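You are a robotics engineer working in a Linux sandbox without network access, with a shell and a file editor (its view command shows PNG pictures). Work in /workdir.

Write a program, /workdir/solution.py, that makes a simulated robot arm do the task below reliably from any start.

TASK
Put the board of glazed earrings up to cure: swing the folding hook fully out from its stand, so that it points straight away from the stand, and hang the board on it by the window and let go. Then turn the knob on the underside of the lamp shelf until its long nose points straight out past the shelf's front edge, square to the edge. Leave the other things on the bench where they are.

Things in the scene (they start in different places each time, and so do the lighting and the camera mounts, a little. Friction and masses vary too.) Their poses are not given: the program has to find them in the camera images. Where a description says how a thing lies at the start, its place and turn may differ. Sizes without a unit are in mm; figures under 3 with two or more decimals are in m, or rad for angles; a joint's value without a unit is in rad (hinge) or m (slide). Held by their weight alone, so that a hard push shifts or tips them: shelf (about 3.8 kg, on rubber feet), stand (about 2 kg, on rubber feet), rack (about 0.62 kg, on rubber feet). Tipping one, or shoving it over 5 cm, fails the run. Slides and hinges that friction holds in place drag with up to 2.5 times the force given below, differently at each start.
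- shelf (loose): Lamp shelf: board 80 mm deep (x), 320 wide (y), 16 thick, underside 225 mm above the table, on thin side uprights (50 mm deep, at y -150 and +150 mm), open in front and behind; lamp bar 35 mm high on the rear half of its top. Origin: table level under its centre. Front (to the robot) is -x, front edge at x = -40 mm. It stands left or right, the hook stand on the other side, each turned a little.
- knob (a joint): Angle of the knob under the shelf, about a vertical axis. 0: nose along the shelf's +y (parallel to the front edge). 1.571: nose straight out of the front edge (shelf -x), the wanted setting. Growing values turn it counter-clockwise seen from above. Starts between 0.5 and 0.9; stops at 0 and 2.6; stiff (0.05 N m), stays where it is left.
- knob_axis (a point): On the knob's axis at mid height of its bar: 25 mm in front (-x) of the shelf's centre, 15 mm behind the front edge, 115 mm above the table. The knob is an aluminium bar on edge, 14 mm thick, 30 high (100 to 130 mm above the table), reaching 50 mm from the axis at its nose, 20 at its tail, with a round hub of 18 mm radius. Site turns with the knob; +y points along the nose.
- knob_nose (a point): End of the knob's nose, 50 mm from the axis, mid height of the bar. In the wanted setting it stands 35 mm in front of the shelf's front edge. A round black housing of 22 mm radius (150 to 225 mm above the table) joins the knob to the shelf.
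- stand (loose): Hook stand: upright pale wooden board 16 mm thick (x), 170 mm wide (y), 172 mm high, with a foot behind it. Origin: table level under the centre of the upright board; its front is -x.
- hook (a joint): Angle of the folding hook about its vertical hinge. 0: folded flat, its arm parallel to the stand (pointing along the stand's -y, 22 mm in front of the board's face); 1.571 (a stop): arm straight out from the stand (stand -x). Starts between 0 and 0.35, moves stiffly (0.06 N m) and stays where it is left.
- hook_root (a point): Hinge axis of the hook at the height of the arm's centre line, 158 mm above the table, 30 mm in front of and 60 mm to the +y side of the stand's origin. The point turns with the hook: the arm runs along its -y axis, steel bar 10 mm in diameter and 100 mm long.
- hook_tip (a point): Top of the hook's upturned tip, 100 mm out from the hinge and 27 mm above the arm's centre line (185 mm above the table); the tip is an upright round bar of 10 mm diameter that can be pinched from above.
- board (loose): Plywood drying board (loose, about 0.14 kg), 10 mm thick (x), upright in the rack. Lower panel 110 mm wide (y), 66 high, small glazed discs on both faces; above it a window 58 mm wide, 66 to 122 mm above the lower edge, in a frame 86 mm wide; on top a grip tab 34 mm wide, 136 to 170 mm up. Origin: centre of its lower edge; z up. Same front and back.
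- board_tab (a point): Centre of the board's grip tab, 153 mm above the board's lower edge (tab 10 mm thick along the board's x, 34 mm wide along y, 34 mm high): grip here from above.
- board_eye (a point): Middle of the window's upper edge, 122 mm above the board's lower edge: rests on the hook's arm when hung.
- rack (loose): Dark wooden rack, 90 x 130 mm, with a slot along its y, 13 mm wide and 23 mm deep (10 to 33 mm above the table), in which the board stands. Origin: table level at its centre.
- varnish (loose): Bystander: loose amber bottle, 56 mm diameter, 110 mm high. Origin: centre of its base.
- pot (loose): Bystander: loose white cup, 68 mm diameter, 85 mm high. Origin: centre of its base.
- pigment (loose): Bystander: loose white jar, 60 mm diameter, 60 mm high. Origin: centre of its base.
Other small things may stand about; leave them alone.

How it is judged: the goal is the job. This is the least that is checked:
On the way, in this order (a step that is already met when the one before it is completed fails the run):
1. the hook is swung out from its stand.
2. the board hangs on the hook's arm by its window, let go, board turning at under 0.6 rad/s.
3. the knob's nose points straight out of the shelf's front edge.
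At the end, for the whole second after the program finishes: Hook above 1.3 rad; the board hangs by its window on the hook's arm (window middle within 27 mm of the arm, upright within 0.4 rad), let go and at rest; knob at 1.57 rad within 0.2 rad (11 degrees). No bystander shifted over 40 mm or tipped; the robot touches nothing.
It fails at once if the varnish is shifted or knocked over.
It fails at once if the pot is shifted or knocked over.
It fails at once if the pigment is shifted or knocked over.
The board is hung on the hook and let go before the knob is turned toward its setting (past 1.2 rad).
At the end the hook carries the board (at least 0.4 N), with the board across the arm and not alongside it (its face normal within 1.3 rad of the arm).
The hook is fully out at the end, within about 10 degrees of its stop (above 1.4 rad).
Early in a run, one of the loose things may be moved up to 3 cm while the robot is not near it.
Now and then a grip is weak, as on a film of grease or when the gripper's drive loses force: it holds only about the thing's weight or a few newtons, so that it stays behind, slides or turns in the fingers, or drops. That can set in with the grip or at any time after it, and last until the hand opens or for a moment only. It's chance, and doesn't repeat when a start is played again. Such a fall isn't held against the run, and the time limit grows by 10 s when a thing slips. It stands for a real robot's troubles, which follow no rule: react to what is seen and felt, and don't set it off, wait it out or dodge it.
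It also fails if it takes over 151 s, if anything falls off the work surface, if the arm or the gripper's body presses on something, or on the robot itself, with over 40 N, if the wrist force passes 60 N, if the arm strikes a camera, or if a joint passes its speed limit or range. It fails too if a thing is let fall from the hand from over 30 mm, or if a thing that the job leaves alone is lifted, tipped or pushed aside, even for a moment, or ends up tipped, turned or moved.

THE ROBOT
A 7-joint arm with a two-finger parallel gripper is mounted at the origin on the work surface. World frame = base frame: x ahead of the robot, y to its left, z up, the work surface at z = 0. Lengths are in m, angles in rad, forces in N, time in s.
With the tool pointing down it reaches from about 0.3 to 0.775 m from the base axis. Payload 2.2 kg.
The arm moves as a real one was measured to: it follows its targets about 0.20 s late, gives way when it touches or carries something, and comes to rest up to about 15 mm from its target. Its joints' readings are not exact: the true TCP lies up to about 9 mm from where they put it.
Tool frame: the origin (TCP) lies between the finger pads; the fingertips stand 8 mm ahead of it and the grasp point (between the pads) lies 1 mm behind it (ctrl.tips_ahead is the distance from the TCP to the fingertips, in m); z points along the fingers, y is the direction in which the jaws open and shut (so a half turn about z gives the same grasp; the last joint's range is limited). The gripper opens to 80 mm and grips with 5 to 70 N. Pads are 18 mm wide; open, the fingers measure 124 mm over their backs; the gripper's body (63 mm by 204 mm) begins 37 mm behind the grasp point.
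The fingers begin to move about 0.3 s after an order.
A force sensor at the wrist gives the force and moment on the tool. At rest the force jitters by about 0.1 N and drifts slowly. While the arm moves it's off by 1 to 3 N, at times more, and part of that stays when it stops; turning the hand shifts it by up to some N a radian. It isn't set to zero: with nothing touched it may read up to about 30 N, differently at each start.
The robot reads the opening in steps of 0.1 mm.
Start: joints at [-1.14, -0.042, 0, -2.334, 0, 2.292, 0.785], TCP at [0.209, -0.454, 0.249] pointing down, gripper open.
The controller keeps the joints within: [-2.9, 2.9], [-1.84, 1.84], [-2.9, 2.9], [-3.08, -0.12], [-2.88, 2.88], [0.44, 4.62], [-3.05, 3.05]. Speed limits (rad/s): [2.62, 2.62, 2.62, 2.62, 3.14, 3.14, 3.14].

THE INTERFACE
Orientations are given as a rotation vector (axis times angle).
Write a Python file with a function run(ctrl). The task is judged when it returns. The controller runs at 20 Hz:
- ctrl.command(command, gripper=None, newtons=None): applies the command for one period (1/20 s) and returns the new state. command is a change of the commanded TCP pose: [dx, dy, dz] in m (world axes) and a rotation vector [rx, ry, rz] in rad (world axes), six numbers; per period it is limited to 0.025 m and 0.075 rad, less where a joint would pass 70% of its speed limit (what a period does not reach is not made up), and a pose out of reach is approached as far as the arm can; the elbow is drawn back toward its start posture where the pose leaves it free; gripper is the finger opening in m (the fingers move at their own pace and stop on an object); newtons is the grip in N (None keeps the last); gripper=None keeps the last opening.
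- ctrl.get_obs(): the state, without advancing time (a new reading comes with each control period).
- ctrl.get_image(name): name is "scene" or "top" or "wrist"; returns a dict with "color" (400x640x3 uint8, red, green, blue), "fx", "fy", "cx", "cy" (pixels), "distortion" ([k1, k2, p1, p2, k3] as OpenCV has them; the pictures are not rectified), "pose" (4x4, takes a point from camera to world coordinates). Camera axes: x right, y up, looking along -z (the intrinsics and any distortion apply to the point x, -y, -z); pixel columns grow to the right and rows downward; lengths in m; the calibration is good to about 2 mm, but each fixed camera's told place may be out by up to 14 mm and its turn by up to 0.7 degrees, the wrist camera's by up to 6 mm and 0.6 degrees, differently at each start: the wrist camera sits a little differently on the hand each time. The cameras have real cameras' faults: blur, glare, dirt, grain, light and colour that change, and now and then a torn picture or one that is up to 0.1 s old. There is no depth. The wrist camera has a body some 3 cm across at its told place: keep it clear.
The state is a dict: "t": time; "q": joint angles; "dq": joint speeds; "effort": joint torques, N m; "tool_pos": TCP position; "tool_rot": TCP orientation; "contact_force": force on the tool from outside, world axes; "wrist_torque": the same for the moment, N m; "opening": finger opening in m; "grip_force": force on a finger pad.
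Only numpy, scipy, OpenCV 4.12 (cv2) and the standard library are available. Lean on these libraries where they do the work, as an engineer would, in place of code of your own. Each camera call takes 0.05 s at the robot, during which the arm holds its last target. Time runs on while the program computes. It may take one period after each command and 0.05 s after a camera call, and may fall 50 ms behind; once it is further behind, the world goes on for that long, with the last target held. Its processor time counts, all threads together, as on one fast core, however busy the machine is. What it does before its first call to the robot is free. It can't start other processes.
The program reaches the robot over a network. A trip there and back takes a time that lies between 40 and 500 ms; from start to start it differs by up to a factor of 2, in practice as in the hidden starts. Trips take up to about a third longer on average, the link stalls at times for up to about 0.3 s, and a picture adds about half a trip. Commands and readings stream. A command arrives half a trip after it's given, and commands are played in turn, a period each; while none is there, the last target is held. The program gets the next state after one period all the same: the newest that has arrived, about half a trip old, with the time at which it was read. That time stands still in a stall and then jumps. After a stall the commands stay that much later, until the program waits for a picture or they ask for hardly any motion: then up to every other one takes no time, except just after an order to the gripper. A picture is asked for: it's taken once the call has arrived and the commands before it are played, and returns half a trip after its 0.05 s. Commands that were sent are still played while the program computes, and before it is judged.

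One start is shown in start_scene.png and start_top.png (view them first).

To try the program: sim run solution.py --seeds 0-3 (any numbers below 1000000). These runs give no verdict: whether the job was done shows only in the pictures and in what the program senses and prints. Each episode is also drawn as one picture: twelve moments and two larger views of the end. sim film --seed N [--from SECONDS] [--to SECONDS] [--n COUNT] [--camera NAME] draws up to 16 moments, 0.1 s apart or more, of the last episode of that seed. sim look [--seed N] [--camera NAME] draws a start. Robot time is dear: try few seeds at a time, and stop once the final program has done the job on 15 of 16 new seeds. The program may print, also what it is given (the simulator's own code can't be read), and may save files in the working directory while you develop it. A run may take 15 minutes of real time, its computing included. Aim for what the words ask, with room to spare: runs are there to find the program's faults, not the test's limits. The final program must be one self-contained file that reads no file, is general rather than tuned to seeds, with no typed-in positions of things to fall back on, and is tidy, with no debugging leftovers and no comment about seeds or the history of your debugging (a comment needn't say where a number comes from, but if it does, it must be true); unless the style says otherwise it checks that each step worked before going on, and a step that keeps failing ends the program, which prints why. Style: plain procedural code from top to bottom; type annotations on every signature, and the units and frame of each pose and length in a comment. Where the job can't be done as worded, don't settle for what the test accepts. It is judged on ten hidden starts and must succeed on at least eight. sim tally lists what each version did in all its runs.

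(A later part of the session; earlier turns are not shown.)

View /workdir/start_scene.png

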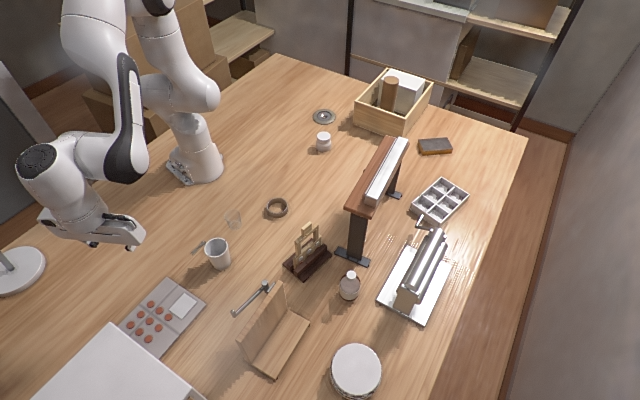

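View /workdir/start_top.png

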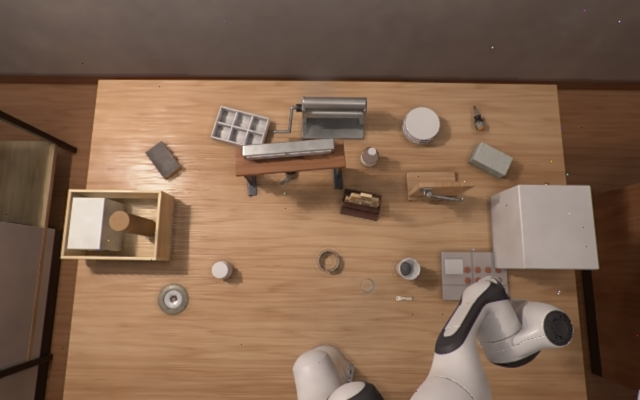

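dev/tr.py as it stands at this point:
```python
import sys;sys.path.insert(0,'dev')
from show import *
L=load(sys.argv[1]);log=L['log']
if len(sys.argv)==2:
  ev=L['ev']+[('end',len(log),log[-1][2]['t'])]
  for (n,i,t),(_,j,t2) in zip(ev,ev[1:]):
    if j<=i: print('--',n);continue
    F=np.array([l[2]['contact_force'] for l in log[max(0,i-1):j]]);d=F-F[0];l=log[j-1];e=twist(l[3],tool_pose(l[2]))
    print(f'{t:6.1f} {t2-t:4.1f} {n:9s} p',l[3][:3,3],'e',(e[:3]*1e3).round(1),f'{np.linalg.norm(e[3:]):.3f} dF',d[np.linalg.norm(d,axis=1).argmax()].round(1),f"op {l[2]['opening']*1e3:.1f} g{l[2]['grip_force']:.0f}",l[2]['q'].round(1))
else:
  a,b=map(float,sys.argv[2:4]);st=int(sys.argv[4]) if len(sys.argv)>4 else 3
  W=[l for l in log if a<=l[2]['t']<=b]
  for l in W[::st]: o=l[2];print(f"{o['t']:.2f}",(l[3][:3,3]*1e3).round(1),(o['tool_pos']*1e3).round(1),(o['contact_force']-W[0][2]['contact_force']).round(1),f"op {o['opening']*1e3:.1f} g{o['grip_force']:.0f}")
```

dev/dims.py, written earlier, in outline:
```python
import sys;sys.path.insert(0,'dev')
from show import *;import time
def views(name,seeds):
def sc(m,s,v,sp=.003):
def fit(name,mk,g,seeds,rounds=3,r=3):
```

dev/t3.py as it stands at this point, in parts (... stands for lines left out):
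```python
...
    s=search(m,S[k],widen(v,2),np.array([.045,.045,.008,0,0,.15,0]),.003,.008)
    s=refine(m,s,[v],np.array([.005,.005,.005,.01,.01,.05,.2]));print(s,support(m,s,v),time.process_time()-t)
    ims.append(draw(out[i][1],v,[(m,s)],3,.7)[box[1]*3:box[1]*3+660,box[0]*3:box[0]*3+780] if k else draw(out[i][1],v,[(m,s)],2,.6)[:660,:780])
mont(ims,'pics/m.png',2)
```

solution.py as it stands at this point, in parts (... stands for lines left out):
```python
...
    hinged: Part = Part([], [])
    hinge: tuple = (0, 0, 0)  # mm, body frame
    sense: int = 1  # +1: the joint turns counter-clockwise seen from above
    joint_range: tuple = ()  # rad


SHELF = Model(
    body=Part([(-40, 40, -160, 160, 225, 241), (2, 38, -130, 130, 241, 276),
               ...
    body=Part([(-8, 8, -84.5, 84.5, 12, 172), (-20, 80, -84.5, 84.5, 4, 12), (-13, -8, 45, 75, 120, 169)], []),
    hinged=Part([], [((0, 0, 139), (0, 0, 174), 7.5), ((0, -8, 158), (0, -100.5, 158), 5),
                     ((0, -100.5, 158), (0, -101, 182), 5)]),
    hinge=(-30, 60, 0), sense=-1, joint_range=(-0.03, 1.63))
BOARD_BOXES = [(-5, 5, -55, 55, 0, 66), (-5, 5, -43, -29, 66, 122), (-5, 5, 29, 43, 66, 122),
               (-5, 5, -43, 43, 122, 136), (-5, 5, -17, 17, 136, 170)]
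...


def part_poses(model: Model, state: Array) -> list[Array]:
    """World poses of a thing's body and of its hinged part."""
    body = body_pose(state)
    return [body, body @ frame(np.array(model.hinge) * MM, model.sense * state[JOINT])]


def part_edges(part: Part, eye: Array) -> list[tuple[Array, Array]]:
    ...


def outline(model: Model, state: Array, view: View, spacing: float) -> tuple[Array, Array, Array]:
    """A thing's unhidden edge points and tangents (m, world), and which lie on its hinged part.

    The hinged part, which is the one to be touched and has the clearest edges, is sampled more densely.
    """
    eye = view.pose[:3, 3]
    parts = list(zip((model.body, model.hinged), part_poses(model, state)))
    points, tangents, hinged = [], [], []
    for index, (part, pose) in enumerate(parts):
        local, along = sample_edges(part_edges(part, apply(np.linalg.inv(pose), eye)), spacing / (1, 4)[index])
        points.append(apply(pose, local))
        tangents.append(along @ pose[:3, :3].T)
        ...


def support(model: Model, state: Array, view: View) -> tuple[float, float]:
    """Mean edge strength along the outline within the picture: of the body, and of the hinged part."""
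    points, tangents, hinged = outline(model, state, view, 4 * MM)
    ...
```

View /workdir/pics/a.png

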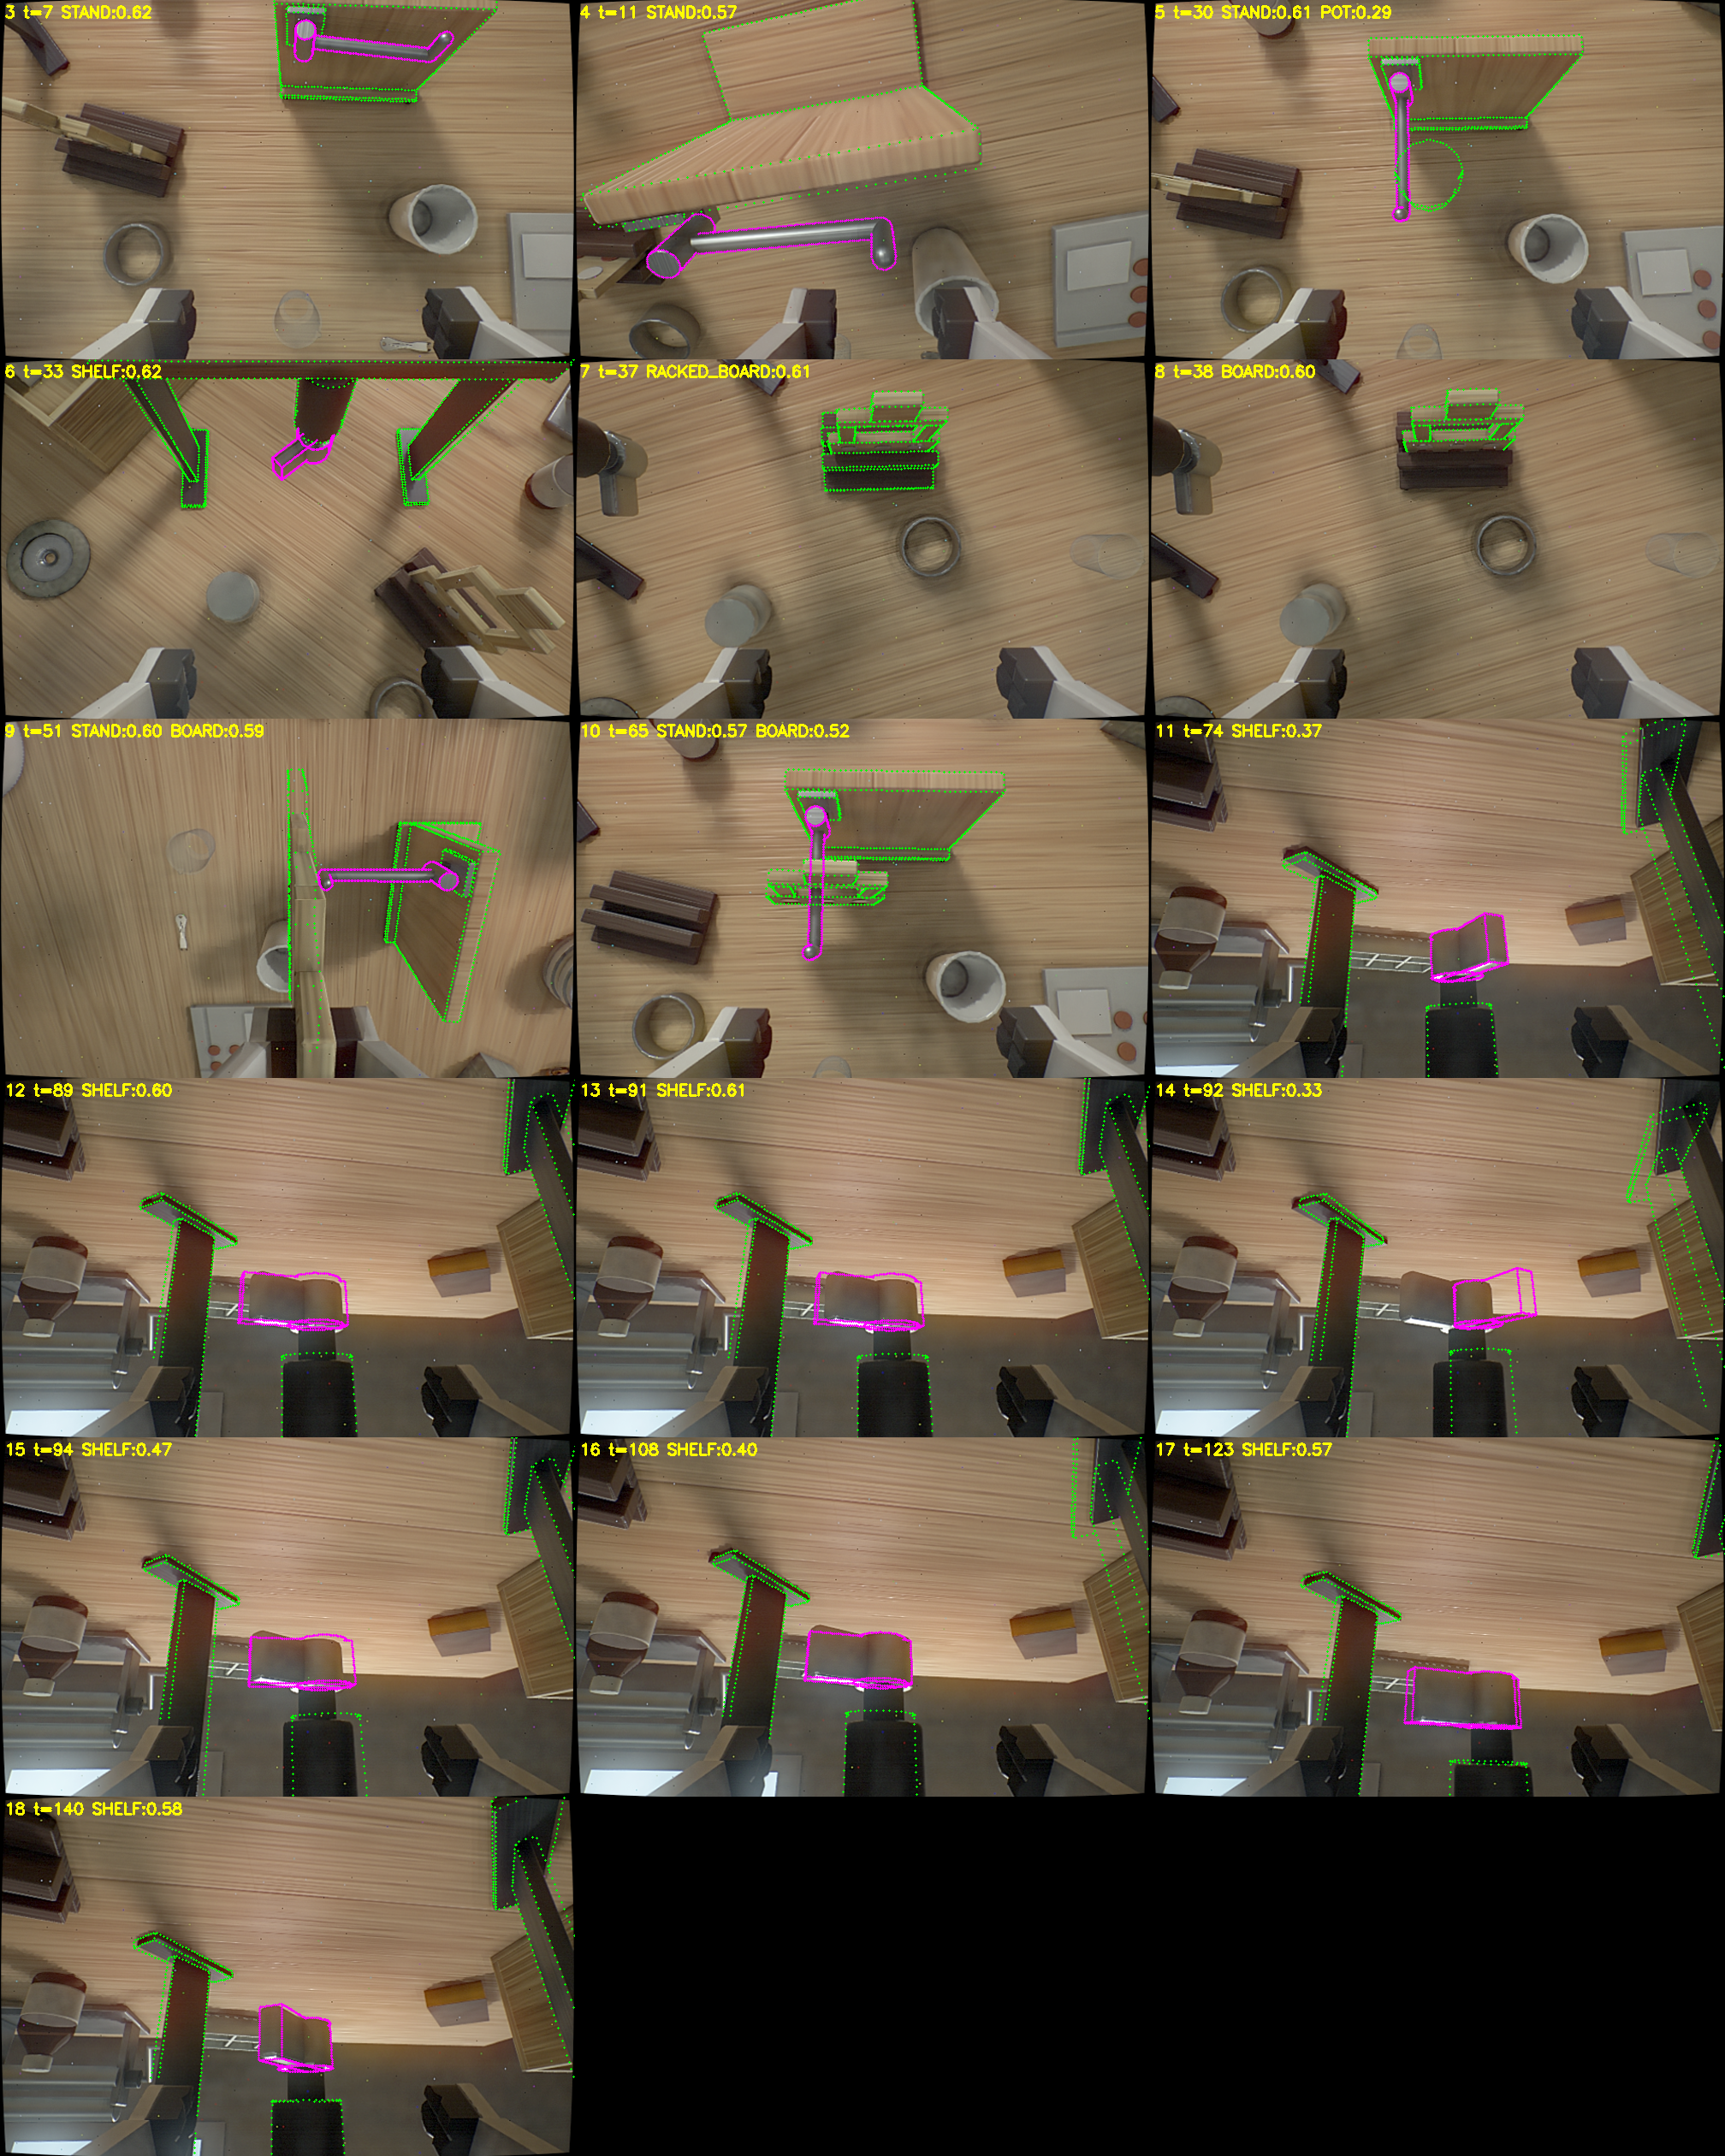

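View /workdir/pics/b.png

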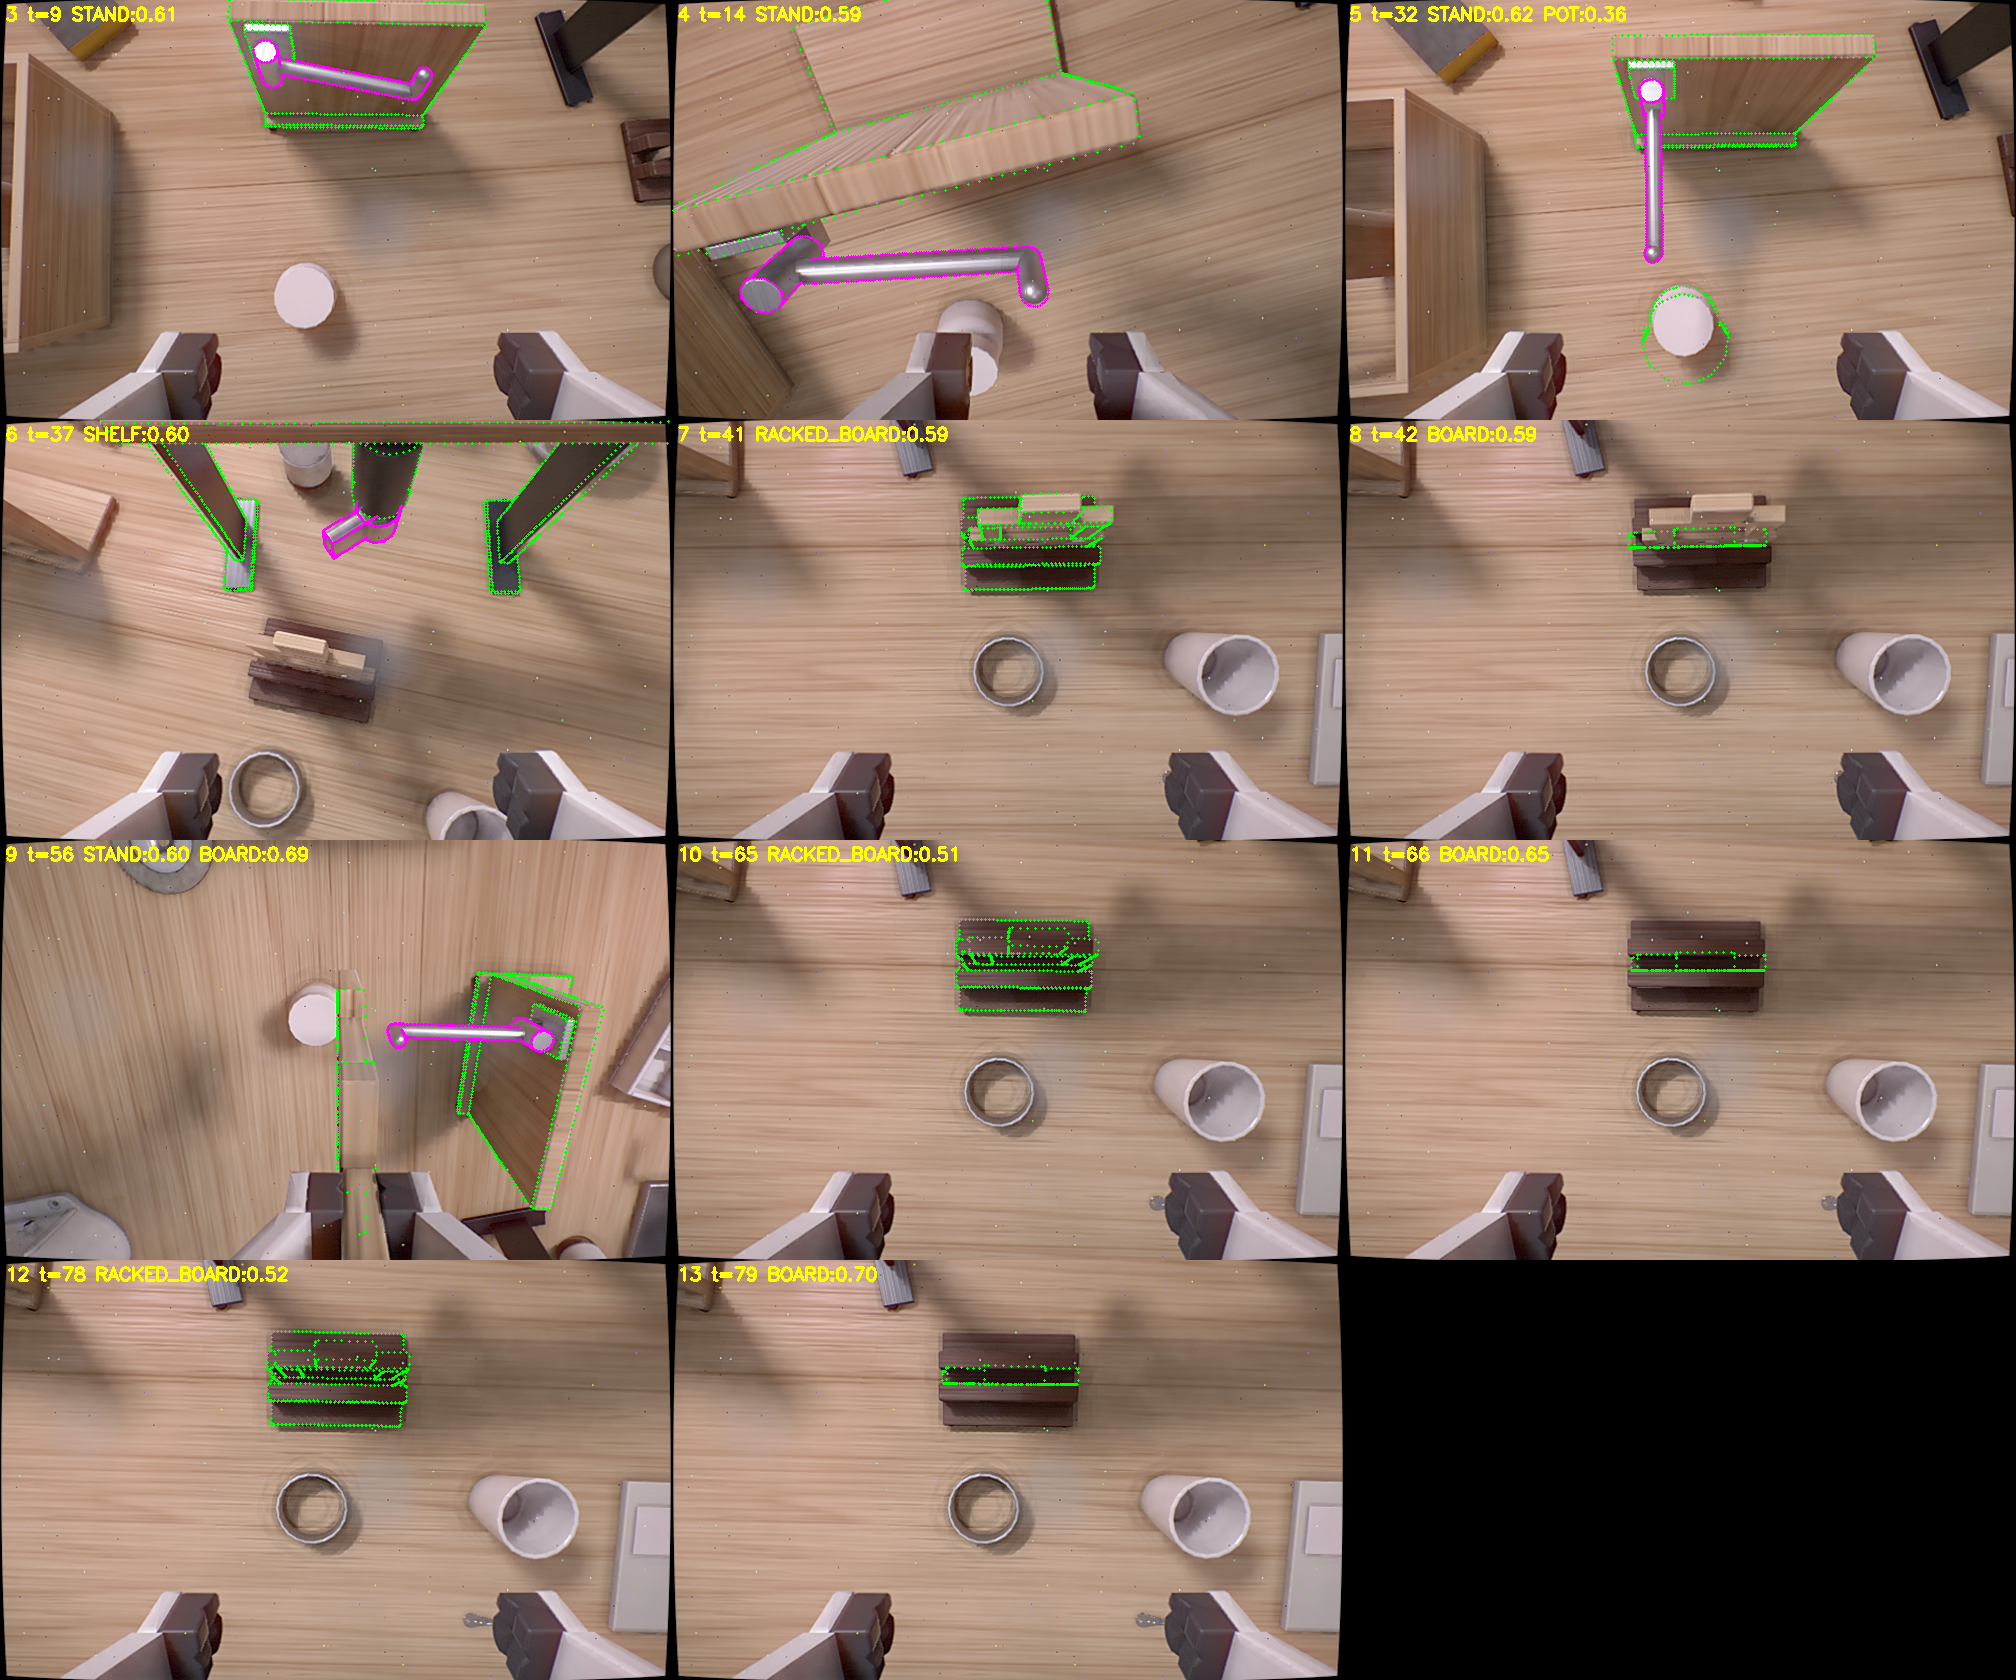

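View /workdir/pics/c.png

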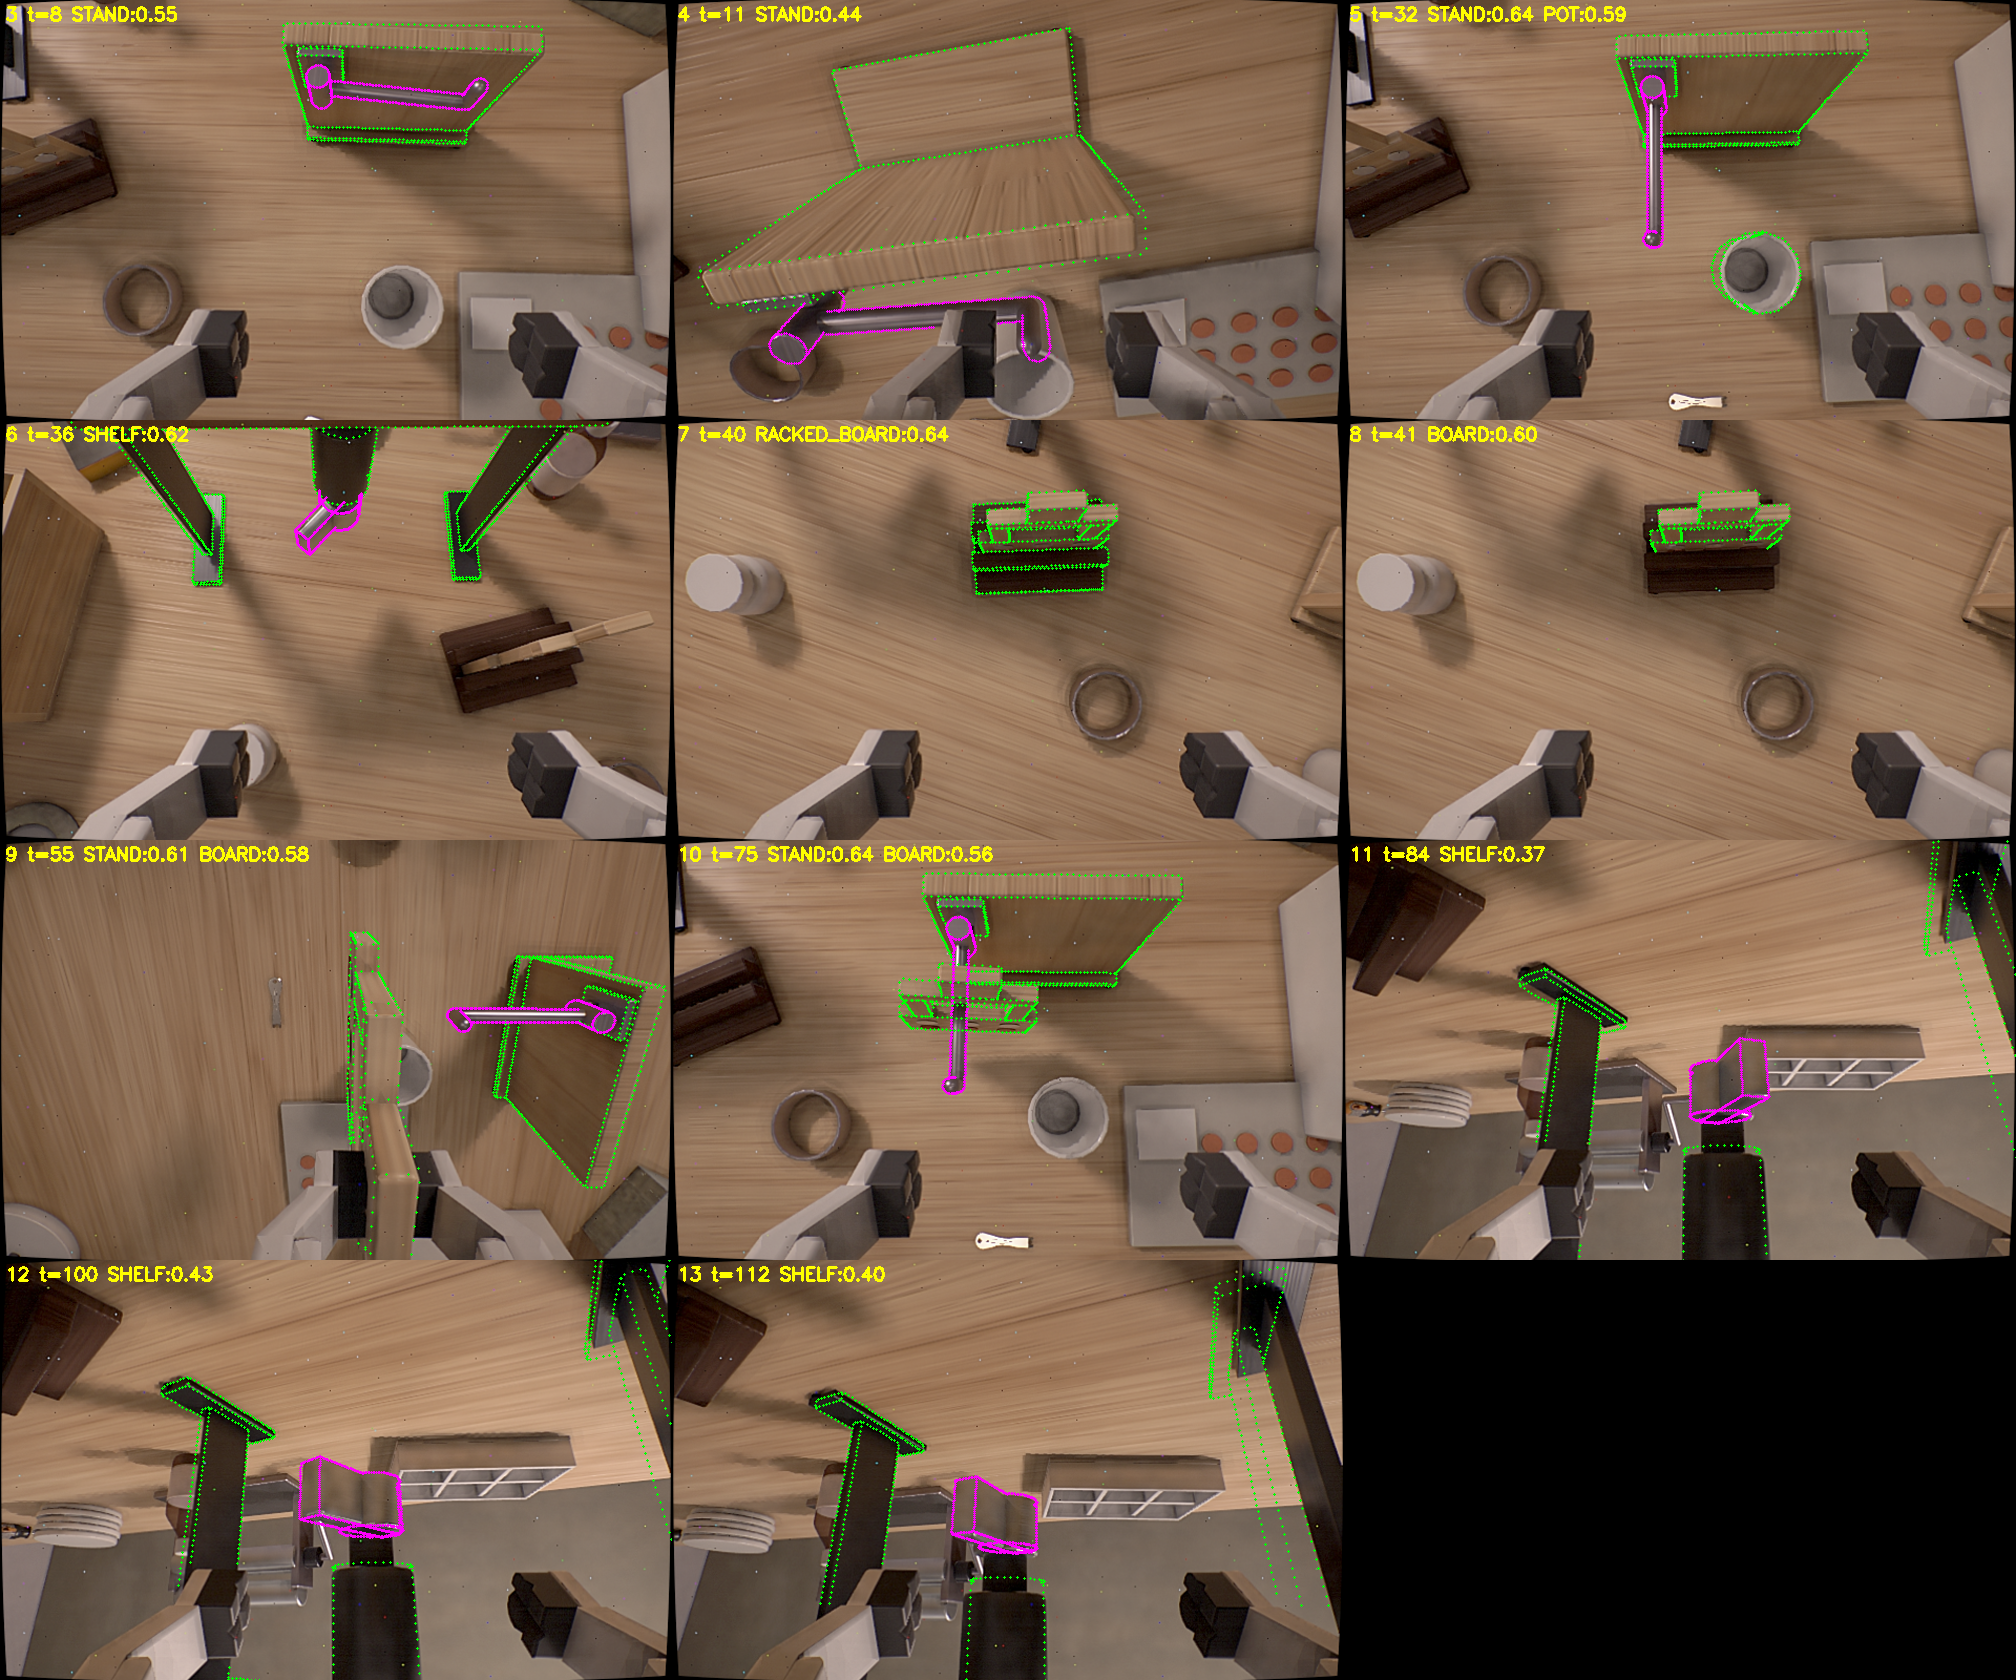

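```bash
cd /workdir; sim film --seed 5 --from 119 --to 122.8 --n 6 --camera wrist; python3 dev/tr.py 5 | tail -24
python3 - <<'E'
s=open('solution.py').read()
s=s.replace("    joint_range: tuple = ()  # rad\n","    joint_range: tuple = ()  # rad\n    emphasis: float = 1.0  # weight of the hinged part's edges against the body's\n")
s=s.replace("spacing / (1, 4)[index])","spacing / model.emphasis ** index)").replace("joint_range=(-0.03, 1.63))","joint_range=(-0.03, 1.63), emphasis=4)")
s=s.replace('''hinged part.

    The hinged part, which is the one to be touched and has the clearest edges, is sampled more densely.
    """''','''hinged part."""''')
open('solution.py','w').write(s)
E
cat > dev/t7.py <<'E'
import sys;sys.path.insert(0,'dev')
from dims import *
def mk(g):
    u0,u1,f0,f1=150-g['ut'],150+g['ut'],150-g['fw'],150+g['fw']
    return SHELF._replace(body=Part([(-40,40,-160,160,225,241),(2,38,-130,130,241,276),(-g['ud'],g['ud'],-u1,-u0,g['z1'],225),(-g['ud'],g['ud'],u0,u1,g['z1'],225),(g['x0'],g['x1'],-f1,-f0,g['z0'],g['z1']),(g['x0'],g['x1'],f0,f1,g['z0'],g['z1'])],[((-25,0,g['h0']),(-25,0,225),g['hr']),((-25,0,131),(-25,0,150),g['sr'])]),
      hinged=Part([(-g['t'],g['t'],-g['tail'],g['n'],g['k0'],g['k1'])],[((0,0,g['k0']),(0,0,g['k1']),g['hub'])]))
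g=dict(ut=4,fw=15,ud=25,z1=10,z0=3,x0=-56,x1=54,h0=150,hr=22,sr=11,t=6.5,tail=18,n=49,k0=100,k1=130,hub=18)
V=[];St=[]
for sd in(1,2,3,5,15):
    W=views('SHELF',[sd]);s0=W[0][1]
    for i,w in enumerate(W):
        if sd==1 and i in(3,4,6):continue
        V.append(w);s=s0.copy();s[3:5]=0;s[6]=1.2;St.append(locate(mk(g),s,w[0],.02))
for it in range(3):
    for k in g:
        c=g[k]+np.arange(-2,2.1,.5);v=[sum(sc(mk({**g,k:x}),s,v[0],.004) for s,v in zip(St,V)) for x in c]
        g[k]=float(c[np.convolve(np.pad(v,1,'edge'),[.25,.5,.25],'valid').argmax()])
    m=mk(g);St=[refine(m,s,v[0],[.008,.008,.008,.015,.015,.04,.1]) for s,v in zip(St,V)];print(g)
for s,v in zip(St,V):print(s,np.array(support(m,s,v[0])))
mont([draw(v[2],[(m,s,v[0])],1.5) for s,v in list(zip(St,V))[1:18:3]],'pics/m.png')
E
python3 dev/t7.py
```

View /workdir/pics/m.png

```text
picture: /workdir/pics/part_1_5.png
  82.5  0.9 settle    p [0.473 0.292 0.17 ] e [-1.2 -9.6  1.5] 0.005 dF [1.5 0.9 0.3] op 80.1 g0 [ 0.5  0.2  0.2 -2.4 -1.5  2.5 -0.1]
-- turn_knob
  84.2  2.1 move      p [0.507 0.271 0.117] e [-23.7   0.2  39. ] 0.050 dF [-0.6  1.2  1.2] op 80.1 g0 [ 0.6  0.2  0.  -2.3 -1.5  2.5 -0. ]
  86.3  1.9 settle    p [0.507 0.271 0.117] e [ 0.2 -0.   0.5] 0.012 dF [-0.5 -1.3 -1.6] op 80.1 g0 [ 0.6  0.4 -0.1 -2.2 -1.6  2.6 -0. ]
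  88.2  1.0 move      p [0.539 0.259 0.117] e [-22.5   7.8   1.3] 0.016 dF [0.8 1.2 0.2] op 80.1 g0 [ 0.7  0.4 -0.1 -2.2 -1.6  2.6 -0. ]
  89.2  1.6 settle    p [0.539 0.259 0.117] e [ 1.3 -0.8  0.3] 0.014 dF [ 1.3  0.7 -0.8] op 80.1 g0 [ 0.7  0.4 -0.2 -2.2 -1.6  2.7 -0.1]
  90.9  2.0 move      p [0.523 0.22  0.117] e [11.3 20.6 -7.6] 0.022 dF [ 1.7  1.5 -1.8] op 80.1 g1 [ 0.7  0.4 -0.2 -2.2 -1.6  2.7 -0.1]
  92.9  3.2 settle    p [0.523 0.22  0.117] e [-2.8  0.8  0.3] 0.012 dF [ 2.1  3.7 -4. ] op 80.1 g2 [ 0.6  0.3 -0.2 -2.3 -1.7  2.7  0. ]
  96.1  0.9 move      p [0.501 0.248 0.117] e [ 19.8 -24.9   1.2] 0.003 dF [ 1.2 -3.4  1.2] op 80.1 g0 [ 0.6  0.3 -0.1 -2.3 -1.7  2.7  0. ]
  97.0  2.6 move      p [0.473 0.292 0.17 ] e [ 4.9 -7.7  2.9] 0.034 dF [1.7 1.1 0.9] op 80.1 g0 [ 0.7  0.2 -0.1 -2.3 -1.5  2.5 -0. ]
  99.7  2.1 move      p [0.515 0.271 0.12 ] e [-31.4  -1.9  42.4] 0.073 dF [-0.8  0.8 -0.1] op 80.1 g0 [ 0.7  0.2 -0.1 -2.3 -1.5  2.5 -0. ]
 101.8  2.0 settle    p [0.515 0.271 0.12 ] e [ 0.5 -1.4 -0.5] 0.016 dF [ 1.8 -1.1 -0.4] op 80.1 g0 [ 0.7  0.4 -0.1 -2.2 -1.5  2.6 -0. ]
 103.8  1.0 move      p [0.548 0.259 0.12 ] e [-22.2   7.5   1.7] 0.017 dF [1.2 1.  0. ] op 80.1 g0 [ 0.7  0.4 -0.2 -2.2 -1.5  2.7 -0. ]
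 104.8  0.8 settle    p [0.548 0.259 0.12 ] e [-0.6  1.5  0.2] 0.014 dF [-1.3 -1.3  0.3] op 80.1 g0 [ 0.7  0.4 -0.2 -2.1 -1.5  2.7 -0.1]
 105.6  1.1 move      p [0.547 0.279 0.12 ] e [  5.8 -13.7   0.7] 0.019 dF [0.4 0.  0.5] op 80.1 g0 [ 0.7  0.4 -0.2 -2.1 -1.5  2.7 -0.1]
 106.7  1.7 settle    p [0.547 0.279 0.12 ] e [ 0.9  1.5 -0.1] 0.010 dF [ 0.8 -2.7  0.6] op 80.1 g1 [ 0.7  0.4 -0.2 -2.1 -1.5  2.7 -0.1]
 108.4  0.9 move      p [0.512 0.273 0.12 ] e [35.2  2.4 -1.8] 0.004 dF [-1.1  1.4 -0. ] op 80.1 g0 [ 0.7  0.4 -0.2 -2.1 -1.4  2.7 -0.1]
 109.3  2.6 move      p [0.473 0.292 0.17 ] e [ 9.3 10.7 -7.1] 0.021 dF [ 0.6 -1.  -1.6] op 80.1 g0 [ 0.9  0.3 -0.2 -2.3 -1.4  2.5 -0.1]
 111.9  2.2 move      p [0.53  0.275 0.113] e [-33.8  10.8  33.8] 0.067 dF [ 0.2 -0.4  2.2] op 80.1 g0 [ 0.8  0.3 -0.2 -2.3 -1.4  2.6 -0.1]
 114.1  1.7 settle    p [0.53  0.275 0.113] e [ 2.3 -0.2  0.6] 0.002 dF [0.4 1.4 0.9] op 80.1 g0 [ 0.8  0.4 -0.2 -2.2 -1.4  2.7 -0.1]
 115.8  1.0 move      p [0.563 0.262 0.113] e [-22.8   8.1   1.3] 0.010 dF [ 0.  -0.8  1. ] op 80.1 g0 [ 0.8  0.4 -0.3 -2.1 -1.4  2.7 -0.1]
 116.8  2.3 settle    p [0.563 0.262 0.113] e [-0.8  0.8  1.7] 0.009 dF [-4.1  1.   3.6] op 80.1 g0 [ 0.8  0.5 -0.3 -2.1 -1.4  2.7 -0.2]
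 119.1  0.8 move      p [0.566 0.275 0.113] e [ -3.6 -11.9   1.4] 0.008 dF [-1.5 -2.2  0.7] op 80.1 g0 [ 0.8  0.5 -0.3 -2.1 -1.4  2.7 -0.2]
 119.8  2.7 settle    p [0.566 0.275 0.113] e [-1.8 -2.2  1. ] 0.013 dF [-7.2 -7.9  4.2] op 80.1 g0 [ 0.8  0.5 -0.3 -2.1 -1.3  2.7 -0.2]
{'ut': 3.5, 'fw': 14.5, 'ud': 24.5, 'z1': 9.5, 'z0': 3.0, 'x0': -56.5, 'x1': 54.0, 'h0': 152.0, 'hr': 22.0, 'sr': 12.0, 't': 6.0, 'tail': 18.5, 'n': 49.5, 'k0': 100.0, 'k1': 130.0, 'hub': 18.0}
{'ut': 3.5, 'fw': 14.5, 'ud': 23.5, 'z1': 9.0, 'z0': 3.5, 'x0': -58.5, 'x1': 53.0, 'h0': 152.0, 'hr': 22.0, 'sr': 12.0, 't': 6.0, 'tail': 19.0, 'n': 49.5, 'k0': 100.5, 'k1': 129.5, 'hub': 18.0}
{'ut': 3.5, 'fw': 14.5, 'ud': 23.5, 'z1': 8.5, 'z0': 3.0, 'x0': -58.5, 'x1': 52.0, 'h0': 152.0, 'hr': 22.0, 'sr': 12.0, 't': 6.0, 'tail': 19.0, 'n': 49.5, 'k0': 101.0, 'k1': 129.5, 'hub': 18.5}
[ 0.523  0.327  0.005 -0.004 -0.012  0.654  0.703] [0.687 0.599]
[ 0.521  0.332  0.009  0.008 -0.014  0.672  0.66 ] [0.66  0.608]
[ 0.52   0.333  0.009  0.009 -0.015  0.673  1.968] [0.655 0.613]
[ 0.52   0.333  0.009  0.009 -0.014  0.673  1.956] [0.657 0.613]
[ 0.52   0.334  0.008  0.013 -0.018  0.674  2.168] [0.634 0.613]
[ 0.519  0.333  0.008  0.01  -0.012  0.677  1.505] [0.664 0.632]
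[ 0.536 -0.287  0.004 -0.001 -0.013 -0.263  0.81 ] [0.637 0.542]
[ 0.538 -0.284  0.009  0.007 -0.017 -0.241  0.773] [0.605 0.549]
[ 0.539 -0.283  0.009  0.009 -0.014 -0.237  1.657] [0.571 0.536]
[ 0.583  0.24   0.004  0.017 -0.013 -0.243  0.791] [0.658 0.562]
[ 0.581  0.241  0.004  0.028 -0.01  -0.226  2.378] [0.684 0.351]
[ 0.581  0.241  0.004  0.028 -0.008 -0.227  1.795] [0.67  0.387]
[ 0.604  0.26   0.006  0.004 -0.018  0.152  0.874] [0.706 0.589]
[ 0.619  0.258 -0.002  0.045  0.021  0.13   0.76 ] [0.38  0.387]
[ 0.597  0.265  0.002  0.027 -0.     0.175  1.986] [0.656 0.434]
[ 0.597  0.265  0.002  0.027 -0.001  0.178  1.707] [0.667 0.415]
[ 0.634 -0.125  0.001 -0.004 -0.002  0.185  0.646] [0.705 0.6  ]
```

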